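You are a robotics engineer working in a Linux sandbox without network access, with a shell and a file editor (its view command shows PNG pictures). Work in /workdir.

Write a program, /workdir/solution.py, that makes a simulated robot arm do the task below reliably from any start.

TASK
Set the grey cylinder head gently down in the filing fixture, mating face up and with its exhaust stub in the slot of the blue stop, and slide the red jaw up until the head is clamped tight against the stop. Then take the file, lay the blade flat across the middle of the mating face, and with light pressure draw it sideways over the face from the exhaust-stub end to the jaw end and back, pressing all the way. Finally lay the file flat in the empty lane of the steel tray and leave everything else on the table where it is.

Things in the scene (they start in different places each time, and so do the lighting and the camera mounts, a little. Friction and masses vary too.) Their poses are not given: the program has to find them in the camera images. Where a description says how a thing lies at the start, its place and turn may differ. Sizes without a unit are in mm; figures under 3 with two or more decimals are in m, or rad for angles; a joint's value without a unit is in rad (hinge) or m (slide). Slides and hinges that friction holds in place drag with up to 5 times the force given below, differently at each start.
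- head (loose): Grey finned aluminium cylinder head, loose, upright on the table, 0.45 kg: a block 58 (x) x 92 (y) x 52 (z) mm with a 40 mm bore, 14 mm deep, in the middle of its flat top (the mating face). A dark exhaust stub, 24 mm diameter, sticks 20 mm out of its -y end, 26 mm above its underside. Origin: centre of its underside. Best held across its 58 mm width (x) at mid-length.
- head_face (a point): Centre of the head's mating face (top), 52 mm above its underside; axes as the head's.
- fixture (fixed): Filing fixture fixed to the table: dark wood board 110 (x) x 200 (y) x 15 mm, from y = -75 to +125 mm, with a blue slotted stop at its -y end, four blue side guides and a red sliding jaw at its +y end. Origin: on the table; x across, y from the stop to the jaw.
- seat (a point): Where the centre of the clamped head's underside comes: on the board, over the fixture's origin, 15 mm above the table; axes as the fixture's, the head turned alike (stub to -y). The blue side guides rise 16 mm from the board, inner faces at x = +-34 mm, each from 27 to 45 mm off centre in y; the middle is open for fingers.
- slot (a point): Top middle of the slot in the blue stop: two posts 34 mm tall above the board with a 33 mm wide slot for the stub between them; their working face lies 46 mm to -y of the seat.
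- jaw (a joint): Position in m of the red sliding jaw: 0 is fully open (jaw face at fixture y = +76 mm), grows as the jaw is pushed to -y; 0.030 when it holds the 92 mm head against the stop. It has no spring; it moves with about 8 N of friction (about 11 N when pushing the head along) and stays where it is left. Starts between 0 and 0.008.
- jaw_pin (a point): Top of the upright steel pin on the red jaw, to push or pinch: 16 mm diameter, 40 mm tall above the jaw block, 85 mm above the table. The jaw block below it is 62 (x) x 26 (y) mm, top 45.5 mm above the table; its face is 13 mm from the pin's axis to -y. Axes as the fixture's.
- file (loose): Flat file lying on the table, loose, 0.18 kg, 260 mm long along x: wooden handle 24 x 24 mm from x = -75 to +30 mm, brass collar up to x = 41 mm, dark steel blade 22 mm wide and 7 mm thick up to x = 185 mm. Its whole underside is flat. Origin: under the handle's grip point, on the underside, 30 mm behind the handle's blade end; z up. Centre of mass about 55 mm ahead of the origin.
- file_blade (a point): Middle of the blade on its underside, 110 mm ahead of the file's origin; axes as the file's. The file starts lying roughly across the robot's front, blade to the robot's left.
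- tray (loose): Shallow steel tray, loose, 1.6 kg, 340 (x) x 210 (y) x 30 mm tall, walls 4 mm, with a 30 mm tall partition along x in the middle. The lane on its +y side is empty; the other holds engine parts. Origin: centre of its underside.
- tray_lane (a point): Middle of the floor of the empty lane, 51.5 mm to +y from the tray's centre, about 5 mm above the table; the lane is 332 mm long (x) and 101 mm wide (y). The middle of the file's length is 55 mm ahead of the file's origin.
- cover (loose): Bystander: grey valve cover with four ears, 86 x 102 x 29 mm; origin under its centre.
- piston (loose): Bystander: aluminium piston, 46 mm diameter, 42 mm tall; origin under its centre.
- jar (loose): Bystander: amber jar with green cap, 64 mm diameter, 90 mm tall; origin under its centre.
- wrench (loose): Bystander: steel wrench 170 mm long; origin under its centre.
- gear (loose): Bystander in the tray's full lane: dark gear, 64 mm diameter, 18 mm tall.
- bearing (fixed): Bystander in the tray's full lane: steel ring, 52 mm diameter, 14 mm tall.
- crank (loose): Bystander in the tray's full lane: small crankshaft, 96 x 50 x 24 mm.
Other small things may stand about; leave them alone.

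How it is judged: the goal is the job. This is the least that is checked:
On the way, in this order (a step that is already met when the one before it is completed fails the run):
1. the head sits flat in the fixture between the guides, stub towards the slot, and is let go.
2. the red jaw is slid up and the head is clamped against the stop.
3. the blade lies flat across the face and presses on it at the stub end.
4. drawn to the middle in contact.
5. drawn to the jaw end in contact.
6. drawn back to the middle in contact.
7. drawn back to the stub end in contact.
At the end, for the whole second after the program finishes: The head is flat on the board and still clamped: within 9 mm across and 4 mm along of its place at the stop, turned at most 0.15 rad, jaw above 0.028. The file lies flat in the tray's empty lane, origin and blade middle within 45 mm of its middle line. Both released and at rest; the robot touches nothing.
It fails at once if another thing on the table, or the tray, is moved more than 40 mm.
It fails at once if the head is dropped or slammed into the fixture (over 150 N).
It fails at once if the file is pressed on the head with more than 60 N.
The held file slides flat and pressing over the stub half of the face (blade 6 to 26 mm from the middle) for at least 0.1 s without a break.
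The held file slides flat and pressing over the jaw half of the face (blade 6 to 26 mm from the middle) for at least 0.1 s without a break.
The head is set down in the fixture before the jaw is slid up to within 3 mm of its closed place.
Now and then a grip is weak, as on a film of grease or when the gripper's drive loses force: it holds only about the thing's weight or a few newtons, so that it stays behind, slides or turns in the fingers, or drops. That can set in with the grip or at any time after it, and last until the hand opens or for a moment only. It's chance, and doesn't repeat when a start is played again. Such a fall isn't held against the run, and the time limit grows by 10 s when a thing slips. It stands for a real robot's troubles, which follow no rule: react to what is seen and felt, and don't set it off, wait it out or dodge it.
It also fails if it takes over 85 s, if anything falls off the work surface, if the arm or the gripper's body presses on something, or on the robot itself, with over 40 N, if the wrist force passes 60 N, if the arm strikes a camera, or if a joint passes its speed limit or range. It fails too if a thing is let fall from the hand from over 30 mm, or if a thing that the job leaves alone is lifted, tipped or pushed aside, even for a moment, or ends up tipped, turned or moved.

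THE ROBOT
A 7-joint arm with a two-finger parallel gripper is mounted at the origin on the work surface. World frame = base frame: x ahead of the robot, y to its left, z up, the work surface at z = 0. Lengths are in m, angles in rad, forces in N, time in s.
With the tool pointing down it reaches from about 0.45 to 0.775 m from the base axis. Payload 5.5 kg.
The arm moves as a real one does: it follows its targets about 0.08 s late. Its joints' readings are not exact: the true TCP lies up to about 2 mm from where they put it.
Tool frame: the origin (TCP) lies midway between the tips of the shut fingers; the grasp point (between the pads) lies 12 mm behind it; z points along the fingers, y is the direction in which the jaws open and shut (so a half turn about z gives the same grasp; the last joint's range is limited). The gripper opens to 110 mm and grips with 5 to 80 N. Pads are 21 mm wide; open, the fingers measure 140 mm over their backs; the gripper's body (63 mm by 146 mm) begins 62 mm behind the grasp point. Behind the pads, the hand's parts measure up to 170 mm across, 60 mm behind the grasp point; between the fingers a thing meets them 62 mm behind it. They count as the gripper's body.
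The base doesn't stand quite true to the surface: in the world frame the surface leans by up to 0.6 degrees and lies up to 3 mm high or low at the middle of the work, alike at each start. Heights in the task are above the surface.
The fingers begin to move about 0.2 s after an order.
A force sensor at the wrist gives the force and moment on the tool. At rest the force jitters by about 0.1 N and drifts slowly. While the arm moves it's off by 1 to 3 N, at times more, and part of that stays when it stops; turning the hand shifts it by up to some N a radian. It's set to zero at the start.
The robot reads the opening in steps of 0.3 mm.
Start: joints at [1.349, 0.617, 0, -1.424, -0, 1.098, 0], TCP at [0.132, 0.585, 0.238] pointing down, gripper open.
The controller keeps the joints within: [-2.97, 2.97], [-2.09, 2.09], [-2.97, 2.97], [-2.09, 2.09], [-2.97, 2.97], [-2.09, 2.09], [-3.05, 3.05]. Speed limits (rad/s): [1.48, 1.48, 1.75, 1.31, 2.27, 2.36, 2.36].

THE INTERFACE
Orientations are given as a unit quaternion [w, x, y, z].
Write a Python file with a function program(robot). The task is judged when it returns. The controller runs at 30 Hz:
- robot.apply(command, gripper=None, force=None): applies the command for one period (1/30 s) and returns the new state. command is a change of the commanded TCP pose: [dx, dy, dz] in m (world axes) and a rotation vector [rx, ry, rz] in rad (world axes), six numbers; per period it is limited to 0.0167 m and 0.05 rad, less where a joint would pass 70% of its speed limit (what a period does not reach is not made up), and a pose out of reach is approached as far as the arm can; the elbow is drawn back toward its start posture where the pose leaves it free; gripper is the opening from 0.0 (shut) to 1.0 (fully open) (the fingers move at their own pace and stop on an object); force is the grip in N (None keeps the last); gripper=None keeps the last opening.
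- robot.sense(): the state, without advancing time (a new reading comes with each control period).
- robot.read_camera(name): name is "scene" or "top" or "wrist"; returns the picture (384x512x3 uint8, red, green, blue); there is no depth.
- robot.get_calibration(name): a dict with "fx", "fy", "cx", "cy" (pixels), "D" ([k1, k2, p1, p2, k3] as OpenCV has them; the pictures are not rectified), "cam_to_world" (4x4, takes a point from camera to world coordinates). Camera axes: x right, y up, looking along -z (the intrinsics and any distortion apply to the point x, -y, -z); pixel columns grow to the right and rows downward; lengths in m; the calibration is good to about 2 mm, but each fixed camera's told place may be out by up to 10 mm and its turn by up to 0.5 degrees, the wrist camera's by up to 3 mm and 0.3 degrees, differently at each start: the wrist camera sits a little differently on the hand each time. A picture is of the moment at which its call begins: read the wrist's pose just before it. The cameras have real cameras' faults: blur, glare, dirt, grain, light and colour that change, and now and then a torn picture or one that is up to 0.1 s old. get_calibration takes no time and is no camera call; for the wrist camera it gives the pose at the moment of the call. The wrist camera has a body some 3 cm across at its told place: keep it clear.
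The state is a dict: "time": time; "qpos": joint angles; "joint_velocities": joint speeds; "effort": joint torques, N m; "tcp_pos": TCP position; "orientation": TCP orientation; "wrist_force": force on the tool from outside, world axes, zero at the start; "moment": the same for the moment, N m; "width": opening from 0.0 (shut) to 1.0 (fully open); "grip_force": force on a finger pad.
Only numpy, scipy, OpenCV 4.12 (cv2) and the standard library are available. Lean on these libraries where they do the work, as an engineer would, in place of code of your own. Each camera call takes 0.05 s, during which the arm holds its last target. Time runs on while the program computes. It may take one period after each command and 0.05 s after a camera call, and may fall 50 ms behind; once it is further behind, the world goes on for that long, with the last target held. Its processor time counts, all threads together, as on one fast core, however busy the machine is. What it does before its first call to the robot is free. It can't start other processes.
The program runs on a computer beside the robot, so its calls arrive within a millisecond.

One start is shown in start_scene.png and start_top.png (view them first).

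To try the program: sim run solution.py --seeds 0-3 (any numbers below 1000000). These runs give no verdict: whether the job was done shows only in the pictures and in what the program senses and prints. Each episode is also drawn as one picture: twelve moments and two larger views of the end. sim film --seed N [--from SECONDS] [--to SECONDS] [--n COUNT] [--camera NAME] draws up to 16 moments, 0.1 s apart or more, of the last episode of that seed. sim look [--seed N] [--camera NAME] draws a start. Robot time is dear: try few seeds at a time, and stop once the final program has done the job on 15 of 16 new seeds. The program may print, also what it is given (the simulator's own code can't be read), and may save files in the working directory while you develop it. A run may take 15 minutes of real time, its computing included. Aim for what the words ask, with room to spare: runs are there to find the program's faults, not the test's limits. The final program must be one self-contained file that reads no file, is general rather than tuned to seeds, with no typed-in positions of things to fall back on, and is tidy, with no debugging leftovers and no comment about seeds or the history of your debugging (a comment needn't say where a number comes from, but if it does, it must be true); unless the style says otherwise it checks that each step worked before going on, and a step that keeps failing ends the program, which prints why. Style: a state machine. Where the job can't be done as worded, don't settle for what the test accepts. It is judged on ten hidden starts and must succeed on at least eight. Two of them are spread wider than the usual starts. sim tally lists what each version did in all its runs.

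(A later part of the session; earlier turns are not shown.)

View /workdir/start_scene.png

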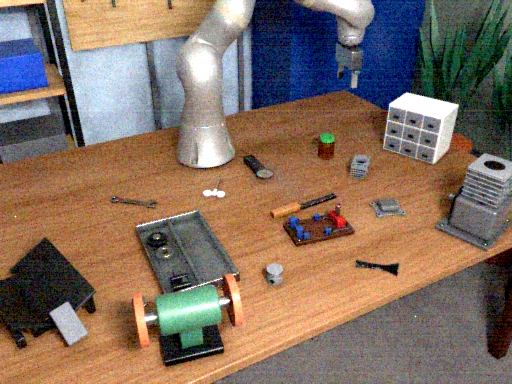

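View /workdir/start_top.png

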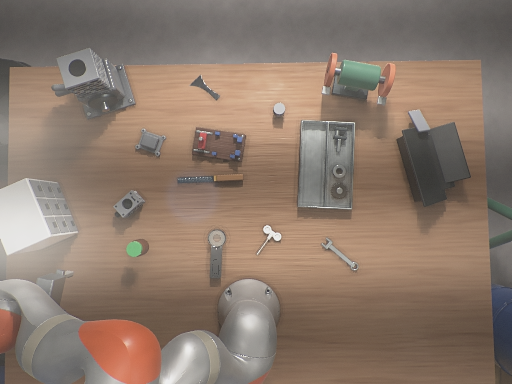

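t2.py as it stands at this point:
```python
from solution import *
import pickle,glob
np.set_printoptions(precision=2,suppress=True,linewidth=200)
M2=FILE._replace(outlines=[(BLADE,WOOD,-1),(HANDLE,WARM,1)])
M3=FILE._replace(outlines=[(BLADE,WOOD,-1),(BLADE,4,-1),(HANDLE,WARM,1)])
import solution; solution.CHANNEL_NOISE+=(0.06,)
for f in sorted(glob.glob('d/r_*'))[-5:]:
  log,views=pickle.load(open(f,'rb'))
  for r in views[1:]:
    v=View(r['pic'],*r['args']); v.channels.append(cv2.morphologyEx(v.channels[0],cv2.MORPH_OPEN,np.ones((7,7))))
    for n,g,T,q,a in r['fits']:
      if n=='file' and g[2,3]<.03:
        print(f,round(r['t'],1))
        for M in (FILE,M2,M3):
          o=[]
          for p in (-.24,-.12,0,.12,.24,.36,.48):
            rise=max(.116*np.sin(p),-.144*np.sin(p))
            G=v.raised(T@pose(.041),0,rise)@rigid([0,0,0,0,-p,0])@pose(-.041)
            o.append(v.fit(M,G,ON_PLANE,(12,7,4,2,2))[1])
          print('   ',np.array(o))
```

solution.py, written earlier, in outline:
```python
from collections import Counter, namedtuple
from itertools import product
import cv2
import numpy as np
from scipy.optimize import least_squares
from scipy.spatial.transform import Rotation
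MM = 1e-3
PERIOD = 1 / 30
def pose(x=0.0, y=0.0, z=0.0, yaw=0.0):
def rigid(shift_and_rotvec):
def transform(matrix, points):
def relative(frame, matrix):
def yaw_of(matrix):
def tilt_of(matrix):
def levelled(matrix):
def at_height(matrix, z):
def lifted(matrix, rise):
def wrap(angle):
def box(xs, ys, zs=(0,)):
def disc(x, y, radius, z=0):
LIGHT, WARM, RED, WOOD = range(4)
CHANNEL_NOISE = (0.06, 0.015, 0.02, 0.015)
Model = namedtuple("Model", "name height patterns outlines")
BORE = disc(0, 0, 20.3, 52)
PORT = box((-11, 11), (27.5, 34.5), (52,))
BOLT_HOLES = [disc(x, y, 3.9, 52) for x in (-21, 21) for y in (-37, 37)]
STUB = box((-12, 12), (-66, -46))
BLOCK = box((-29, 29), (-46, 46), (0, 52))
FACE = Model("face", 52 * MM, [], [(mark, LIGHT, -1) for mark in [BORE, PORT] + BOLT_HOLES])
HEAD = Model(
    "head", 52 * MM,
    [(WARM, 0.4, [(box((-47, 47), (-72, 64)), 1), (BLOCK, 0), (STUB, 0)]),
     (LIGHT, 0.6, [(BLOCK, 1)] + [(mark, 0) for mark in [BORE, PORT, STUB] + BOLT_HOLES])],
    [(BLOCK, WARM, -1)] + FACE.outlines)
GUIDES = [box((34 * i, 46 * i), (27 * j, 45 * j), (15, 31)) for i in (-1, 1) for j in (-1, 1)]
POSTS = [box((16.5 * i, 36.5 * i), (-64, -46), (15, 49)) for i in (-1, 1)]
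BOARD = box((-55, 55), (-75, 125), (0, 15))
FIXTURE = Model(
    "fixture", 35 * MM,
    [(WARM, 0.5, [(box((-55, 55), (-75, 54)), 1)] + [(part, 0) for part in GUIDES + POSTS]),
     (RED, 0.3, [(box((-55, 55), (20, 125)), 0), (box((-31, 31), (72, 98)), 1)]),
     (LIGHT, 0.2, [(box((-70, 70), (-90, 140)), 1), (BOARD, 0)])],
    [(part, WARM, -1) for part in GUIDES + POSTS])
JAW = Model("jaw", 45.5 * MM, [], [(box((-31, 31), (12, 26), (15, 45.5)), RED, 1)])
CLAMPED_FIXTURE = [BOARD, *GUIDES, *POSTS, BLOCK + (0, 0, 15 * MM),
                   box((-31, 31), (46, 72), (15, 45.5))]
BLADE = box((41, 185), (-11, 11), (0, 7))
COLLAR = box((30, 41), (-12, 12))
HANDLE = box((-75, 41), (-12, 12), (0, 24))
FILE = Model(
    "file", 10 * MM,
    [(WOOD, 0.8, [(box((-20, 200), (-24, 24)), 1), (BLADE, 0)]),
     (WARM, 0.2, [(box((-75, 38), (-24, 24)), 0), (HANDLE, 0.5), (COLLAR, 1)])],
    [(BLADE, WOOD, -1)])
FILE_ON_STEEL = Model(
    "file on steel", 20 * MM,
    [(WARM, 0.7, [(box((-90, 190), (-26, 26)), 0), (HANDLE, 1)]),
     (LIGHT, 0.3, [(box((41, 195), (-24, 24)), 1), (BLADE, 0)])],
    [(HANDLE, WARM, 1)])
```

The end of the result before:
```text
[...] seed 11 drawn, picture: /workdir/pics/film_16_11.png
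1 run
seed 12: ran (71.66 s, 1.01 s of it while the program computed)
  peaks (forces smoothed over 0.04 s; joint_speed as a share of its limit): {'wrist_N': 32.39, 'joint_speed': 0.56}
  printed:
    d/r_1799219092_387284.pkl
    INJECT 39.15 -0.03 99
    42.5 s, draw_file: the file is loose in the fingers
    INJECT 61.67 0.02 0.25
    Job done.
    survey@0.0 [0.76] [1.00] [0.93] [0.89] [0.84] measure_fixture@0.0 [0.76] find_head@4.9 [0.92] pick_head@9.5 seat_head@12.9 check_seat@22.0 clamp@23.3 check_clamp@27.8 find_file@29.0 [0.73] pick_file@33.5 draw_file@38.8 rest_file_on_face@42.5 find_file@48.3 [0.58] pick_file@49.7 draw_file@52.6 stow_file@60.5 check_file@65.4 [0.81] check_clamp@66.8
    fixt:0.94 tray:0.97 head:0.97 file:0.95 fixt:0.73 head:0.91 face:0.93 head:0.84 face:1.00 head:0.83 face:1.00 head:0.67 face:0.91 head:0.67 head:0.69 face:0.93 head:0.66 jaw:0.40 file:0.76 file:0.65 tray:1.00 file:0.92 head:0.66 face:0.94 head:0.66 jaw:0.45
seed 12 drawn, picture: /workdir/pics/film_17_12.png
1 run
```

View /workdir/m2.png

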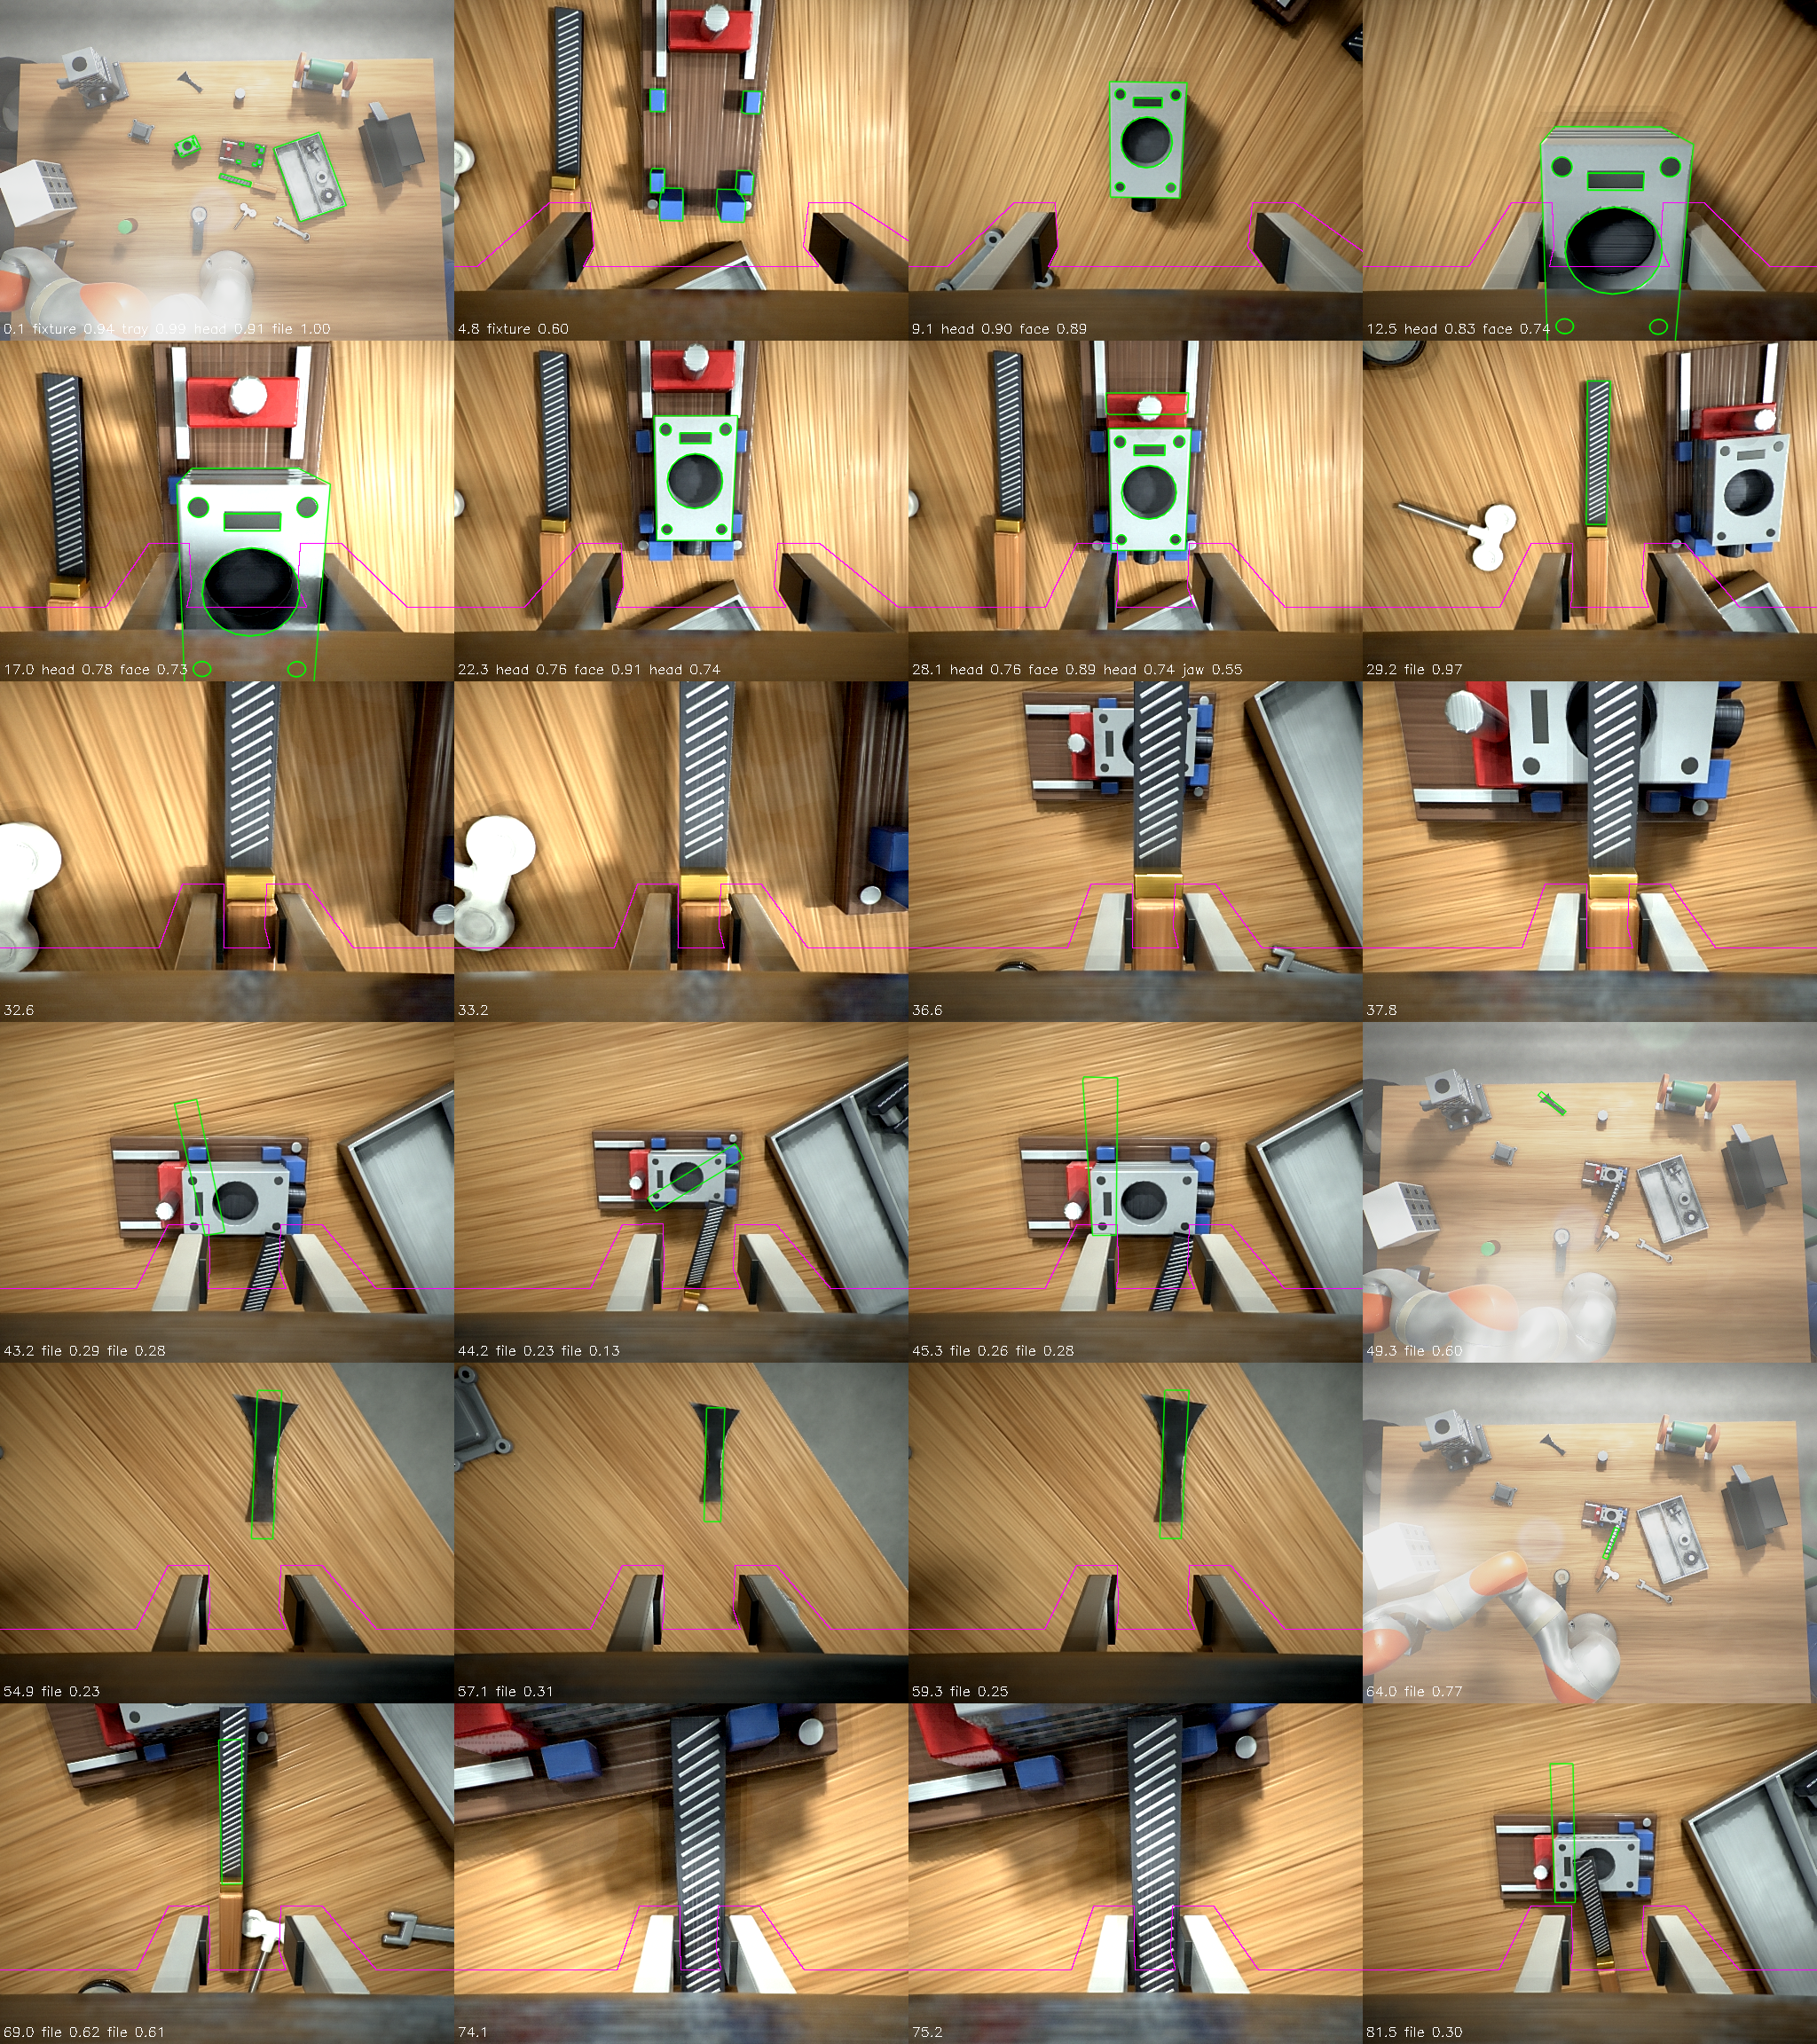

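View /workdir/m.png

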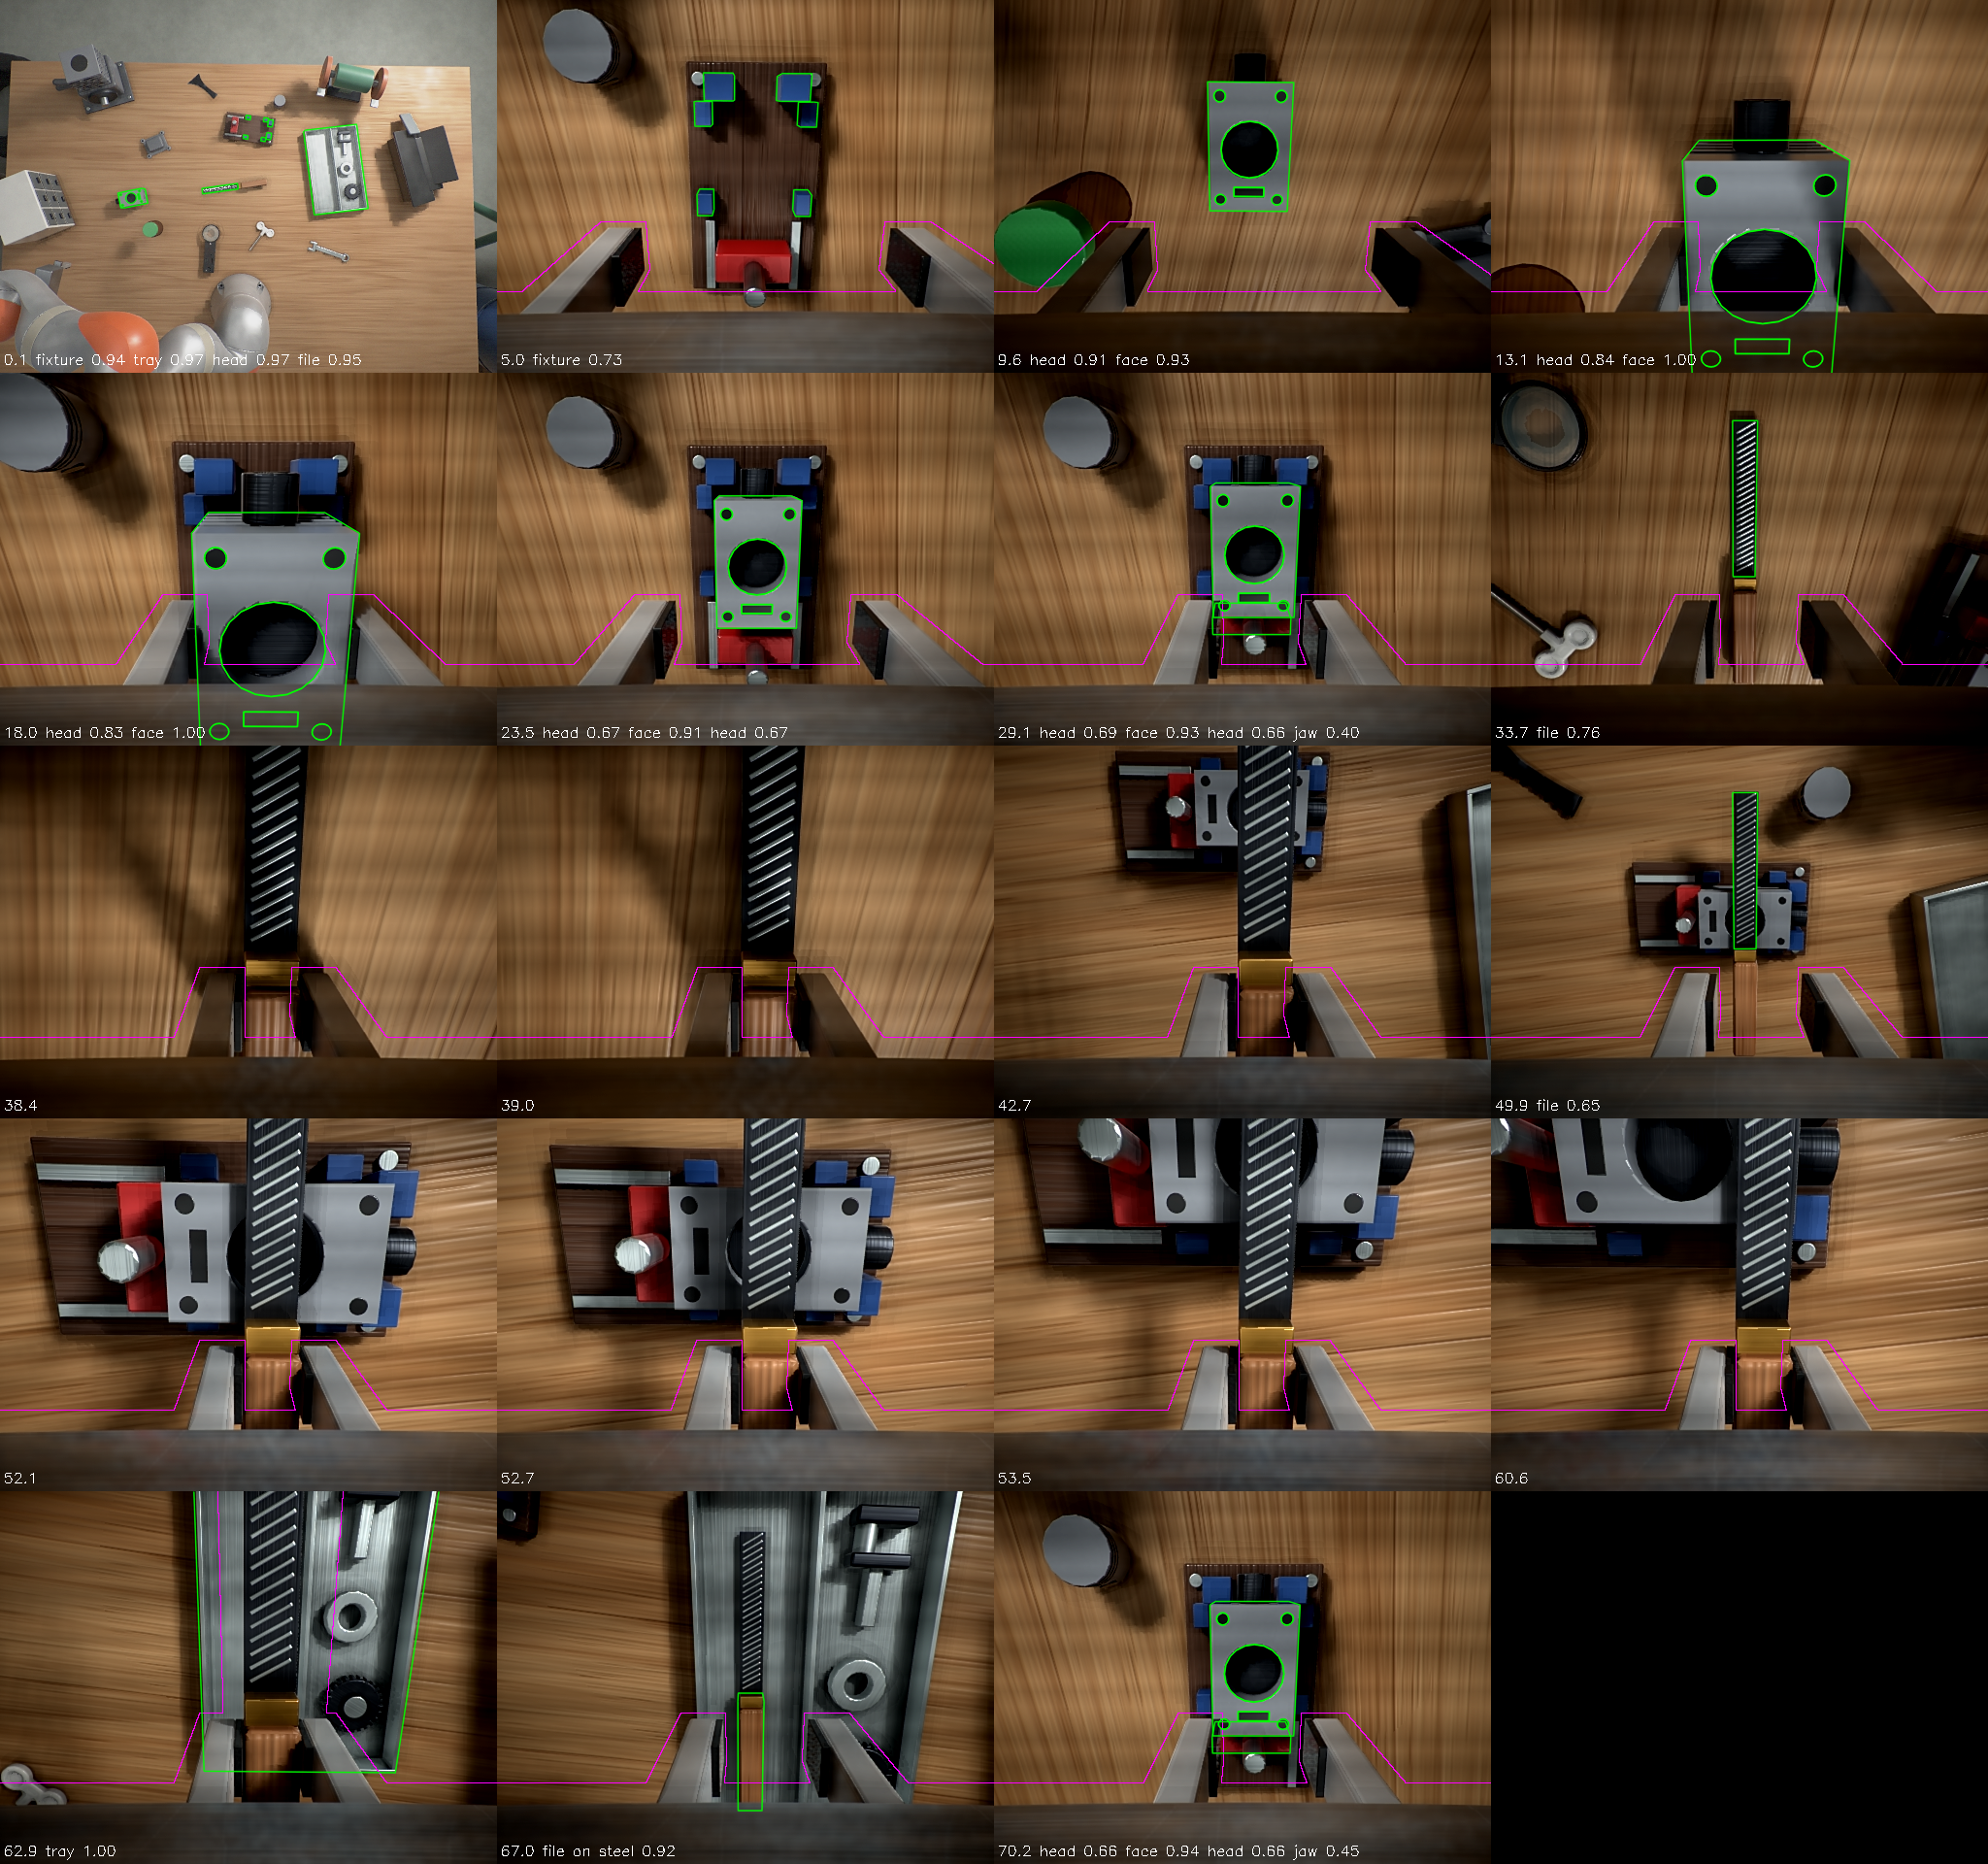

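```bash
cd /workdir; cat > t2.py <<'E'
from solution import *
import pickle,glob
np.set_printoptions(precision=2,suppress=True,linewidth=200)
L=np.array([1.48,1.48,1.75,1.31,2.27,2.36,2.36]); ims=[]
for f in sorted(glob.glob('d/r_*')):
  log,views=pickle.load(open(f,'rb'))
  r=np.array([abs(s['joint_velocities'])/L for _,_,s in log]); i=r.max(1).argmax(); s=log[i][2]
  q=np.array([s['qpos'] for _,_,s in log]); k=abs(q[:,3]).argmax()
  print(f,round(s['time'],1),r[i],s['tcp_pos'],np.hypot(*s['tcp_pos'][:2]).round(2),'q4',abs(q[:,3]).min().round(2),abs(q[k,3]).round(2),np.hypot(*log[k][2]['tcp_pos'][:2]).round(3),log[k][2]['tcp_pos'][2].round(2),'q7',abs(q[:,6]).max().round(2))
  for r in views[1:]:
    if any(x[0].startswith('file') for x in r['fits']) and r['args'][0]['fx']<350:
        v=View(r['pic'],*r['args']); l=v.channels[0]
        t=cv2.GaussianBlur(np.minimum(cv2.morphologyEx(l,cv2.MORPH_TOPHAT,np.ones((7,7))),.6),(0,0),2.5)
        ims.append(np.clip(t*700,0,255).astype('u1')[:300,130:400])
ims=ims[-35:]
cv2.imwrite('m.png',np.vstack([np.hstack(ims[i:i+7]) for i in range(0,35,7)]))
E
python3 t2.py
```

View /workdir/m.png

```text
d/r_1799217516.69.pkl 24.1 [0.07 0.36 0.01 0.6  0.01 0.11 0.07] [0.63 0.01 0.16] 0.63 q4 1.06 1.82 0.491 0.19 q7 1.45
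d/r_1799218042.56.pkl 57.4 [0.03 0.09 0.   0.51 0.   0.23 0.02] [ 0.64 -0.24  0.15] 0.68 q4 1.04 1.74 0.528 0.1 q7 1.71
d/r_1799218152_371336.pkl 25.5 [0.16 0.41 0.05 0.69 0.02 0.13 0.23] [0.53 0.06 0.16] 0.53 q4 1.27 2.04 0.428 0.1 q7 1.75
d/r_1799218152_381784.pkl 29.2 [0.05 0.09 0.12 0.2  0.06 0.03 0.47] [0.55 0.09 0.17] 0.56 q4 1.11 1.95 0.461 0.08 q7 1.86
d/r_1799218152_396386.pkl 27.6 [0.24 0.35 0.   0.65 0.   0.14 0.18] [ 0.6  -0.03  0.16] 0.6 q4 1.14 1.98 0.45 0.08 q7 1.8
d/r_1799218152_406905.pkl 31.5 [0.16 0.13 0.13 0.26 0.05 0.05 0.51] [ 0.55 -0.05  0.17] 0.55 q4 1.15 2.04 0.429 0.07 q7 1.72
d/r_1799218282_366012.pkl 17.2 [0.58 0.01 0.1  0.04 0.03 0.03 0.47] [0.36 0.26 0.21] 0.44 q4 1.07 1.96 0.444 0.19 q7 1.65
d/r_1799218433_366012.pkl 5.5 [0.47 0.07 0.07 0.15 0.04 0.03 0.54] [0.57 0.04 0.15] 0.57 q4 1.42 1.96 0.444 0.19 q7 1.66
d/r_1799218537_366012.pkl 19.8 [0.08 0.26 0.02 0.6  0.01 0.17 0.11] [ 0.54 -0.03  0.09] 0.54 q4 1.39 1.96 0.444 0.19 q7 1.78
d/r_1799218661_401273.pkl 40.8 [0.32 0.04 0.06 0.07 0.03 0.02 0.56] [ 0.5  -0.04  0.22] 0.51 q4 1.17 1.83 0.501 0.08 q7 1.66
d/r_1799218738_383851.pkl 40.6 [0.1  0.13 0.14 0.63 0.07 0.26 0.48] [0.58 0.01 0.24] 0.58 q4 1.21 1.91 0.472 0.07 q7 1.71
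d/r_1799218857_408145.pkl 49.8 [0.06 0.16 0.01 0.7  0.   0.29 0.03] [0.64 0.01 0.23] 0.64 q4 0.97 1.78 0.502 0.2 q7 1.86
d/r_1799219003_375749.pkl 52.5 [0.14 0.33 0.01 0.7  0.01 0.18 0.04] [0.72 0.21 0.19] 0.75 q4 0.0 2.09 0.425 0.03 q7 1.71
d/r_1799219092_387284.pkl 50.3 [0.01 0.02 0.   0.55 0.   0.29 0.  ] [ 0.69 -0.05  0.2 ] 0.69 q4 0.92 1.92 0.469 0.09 q7 1.78
```

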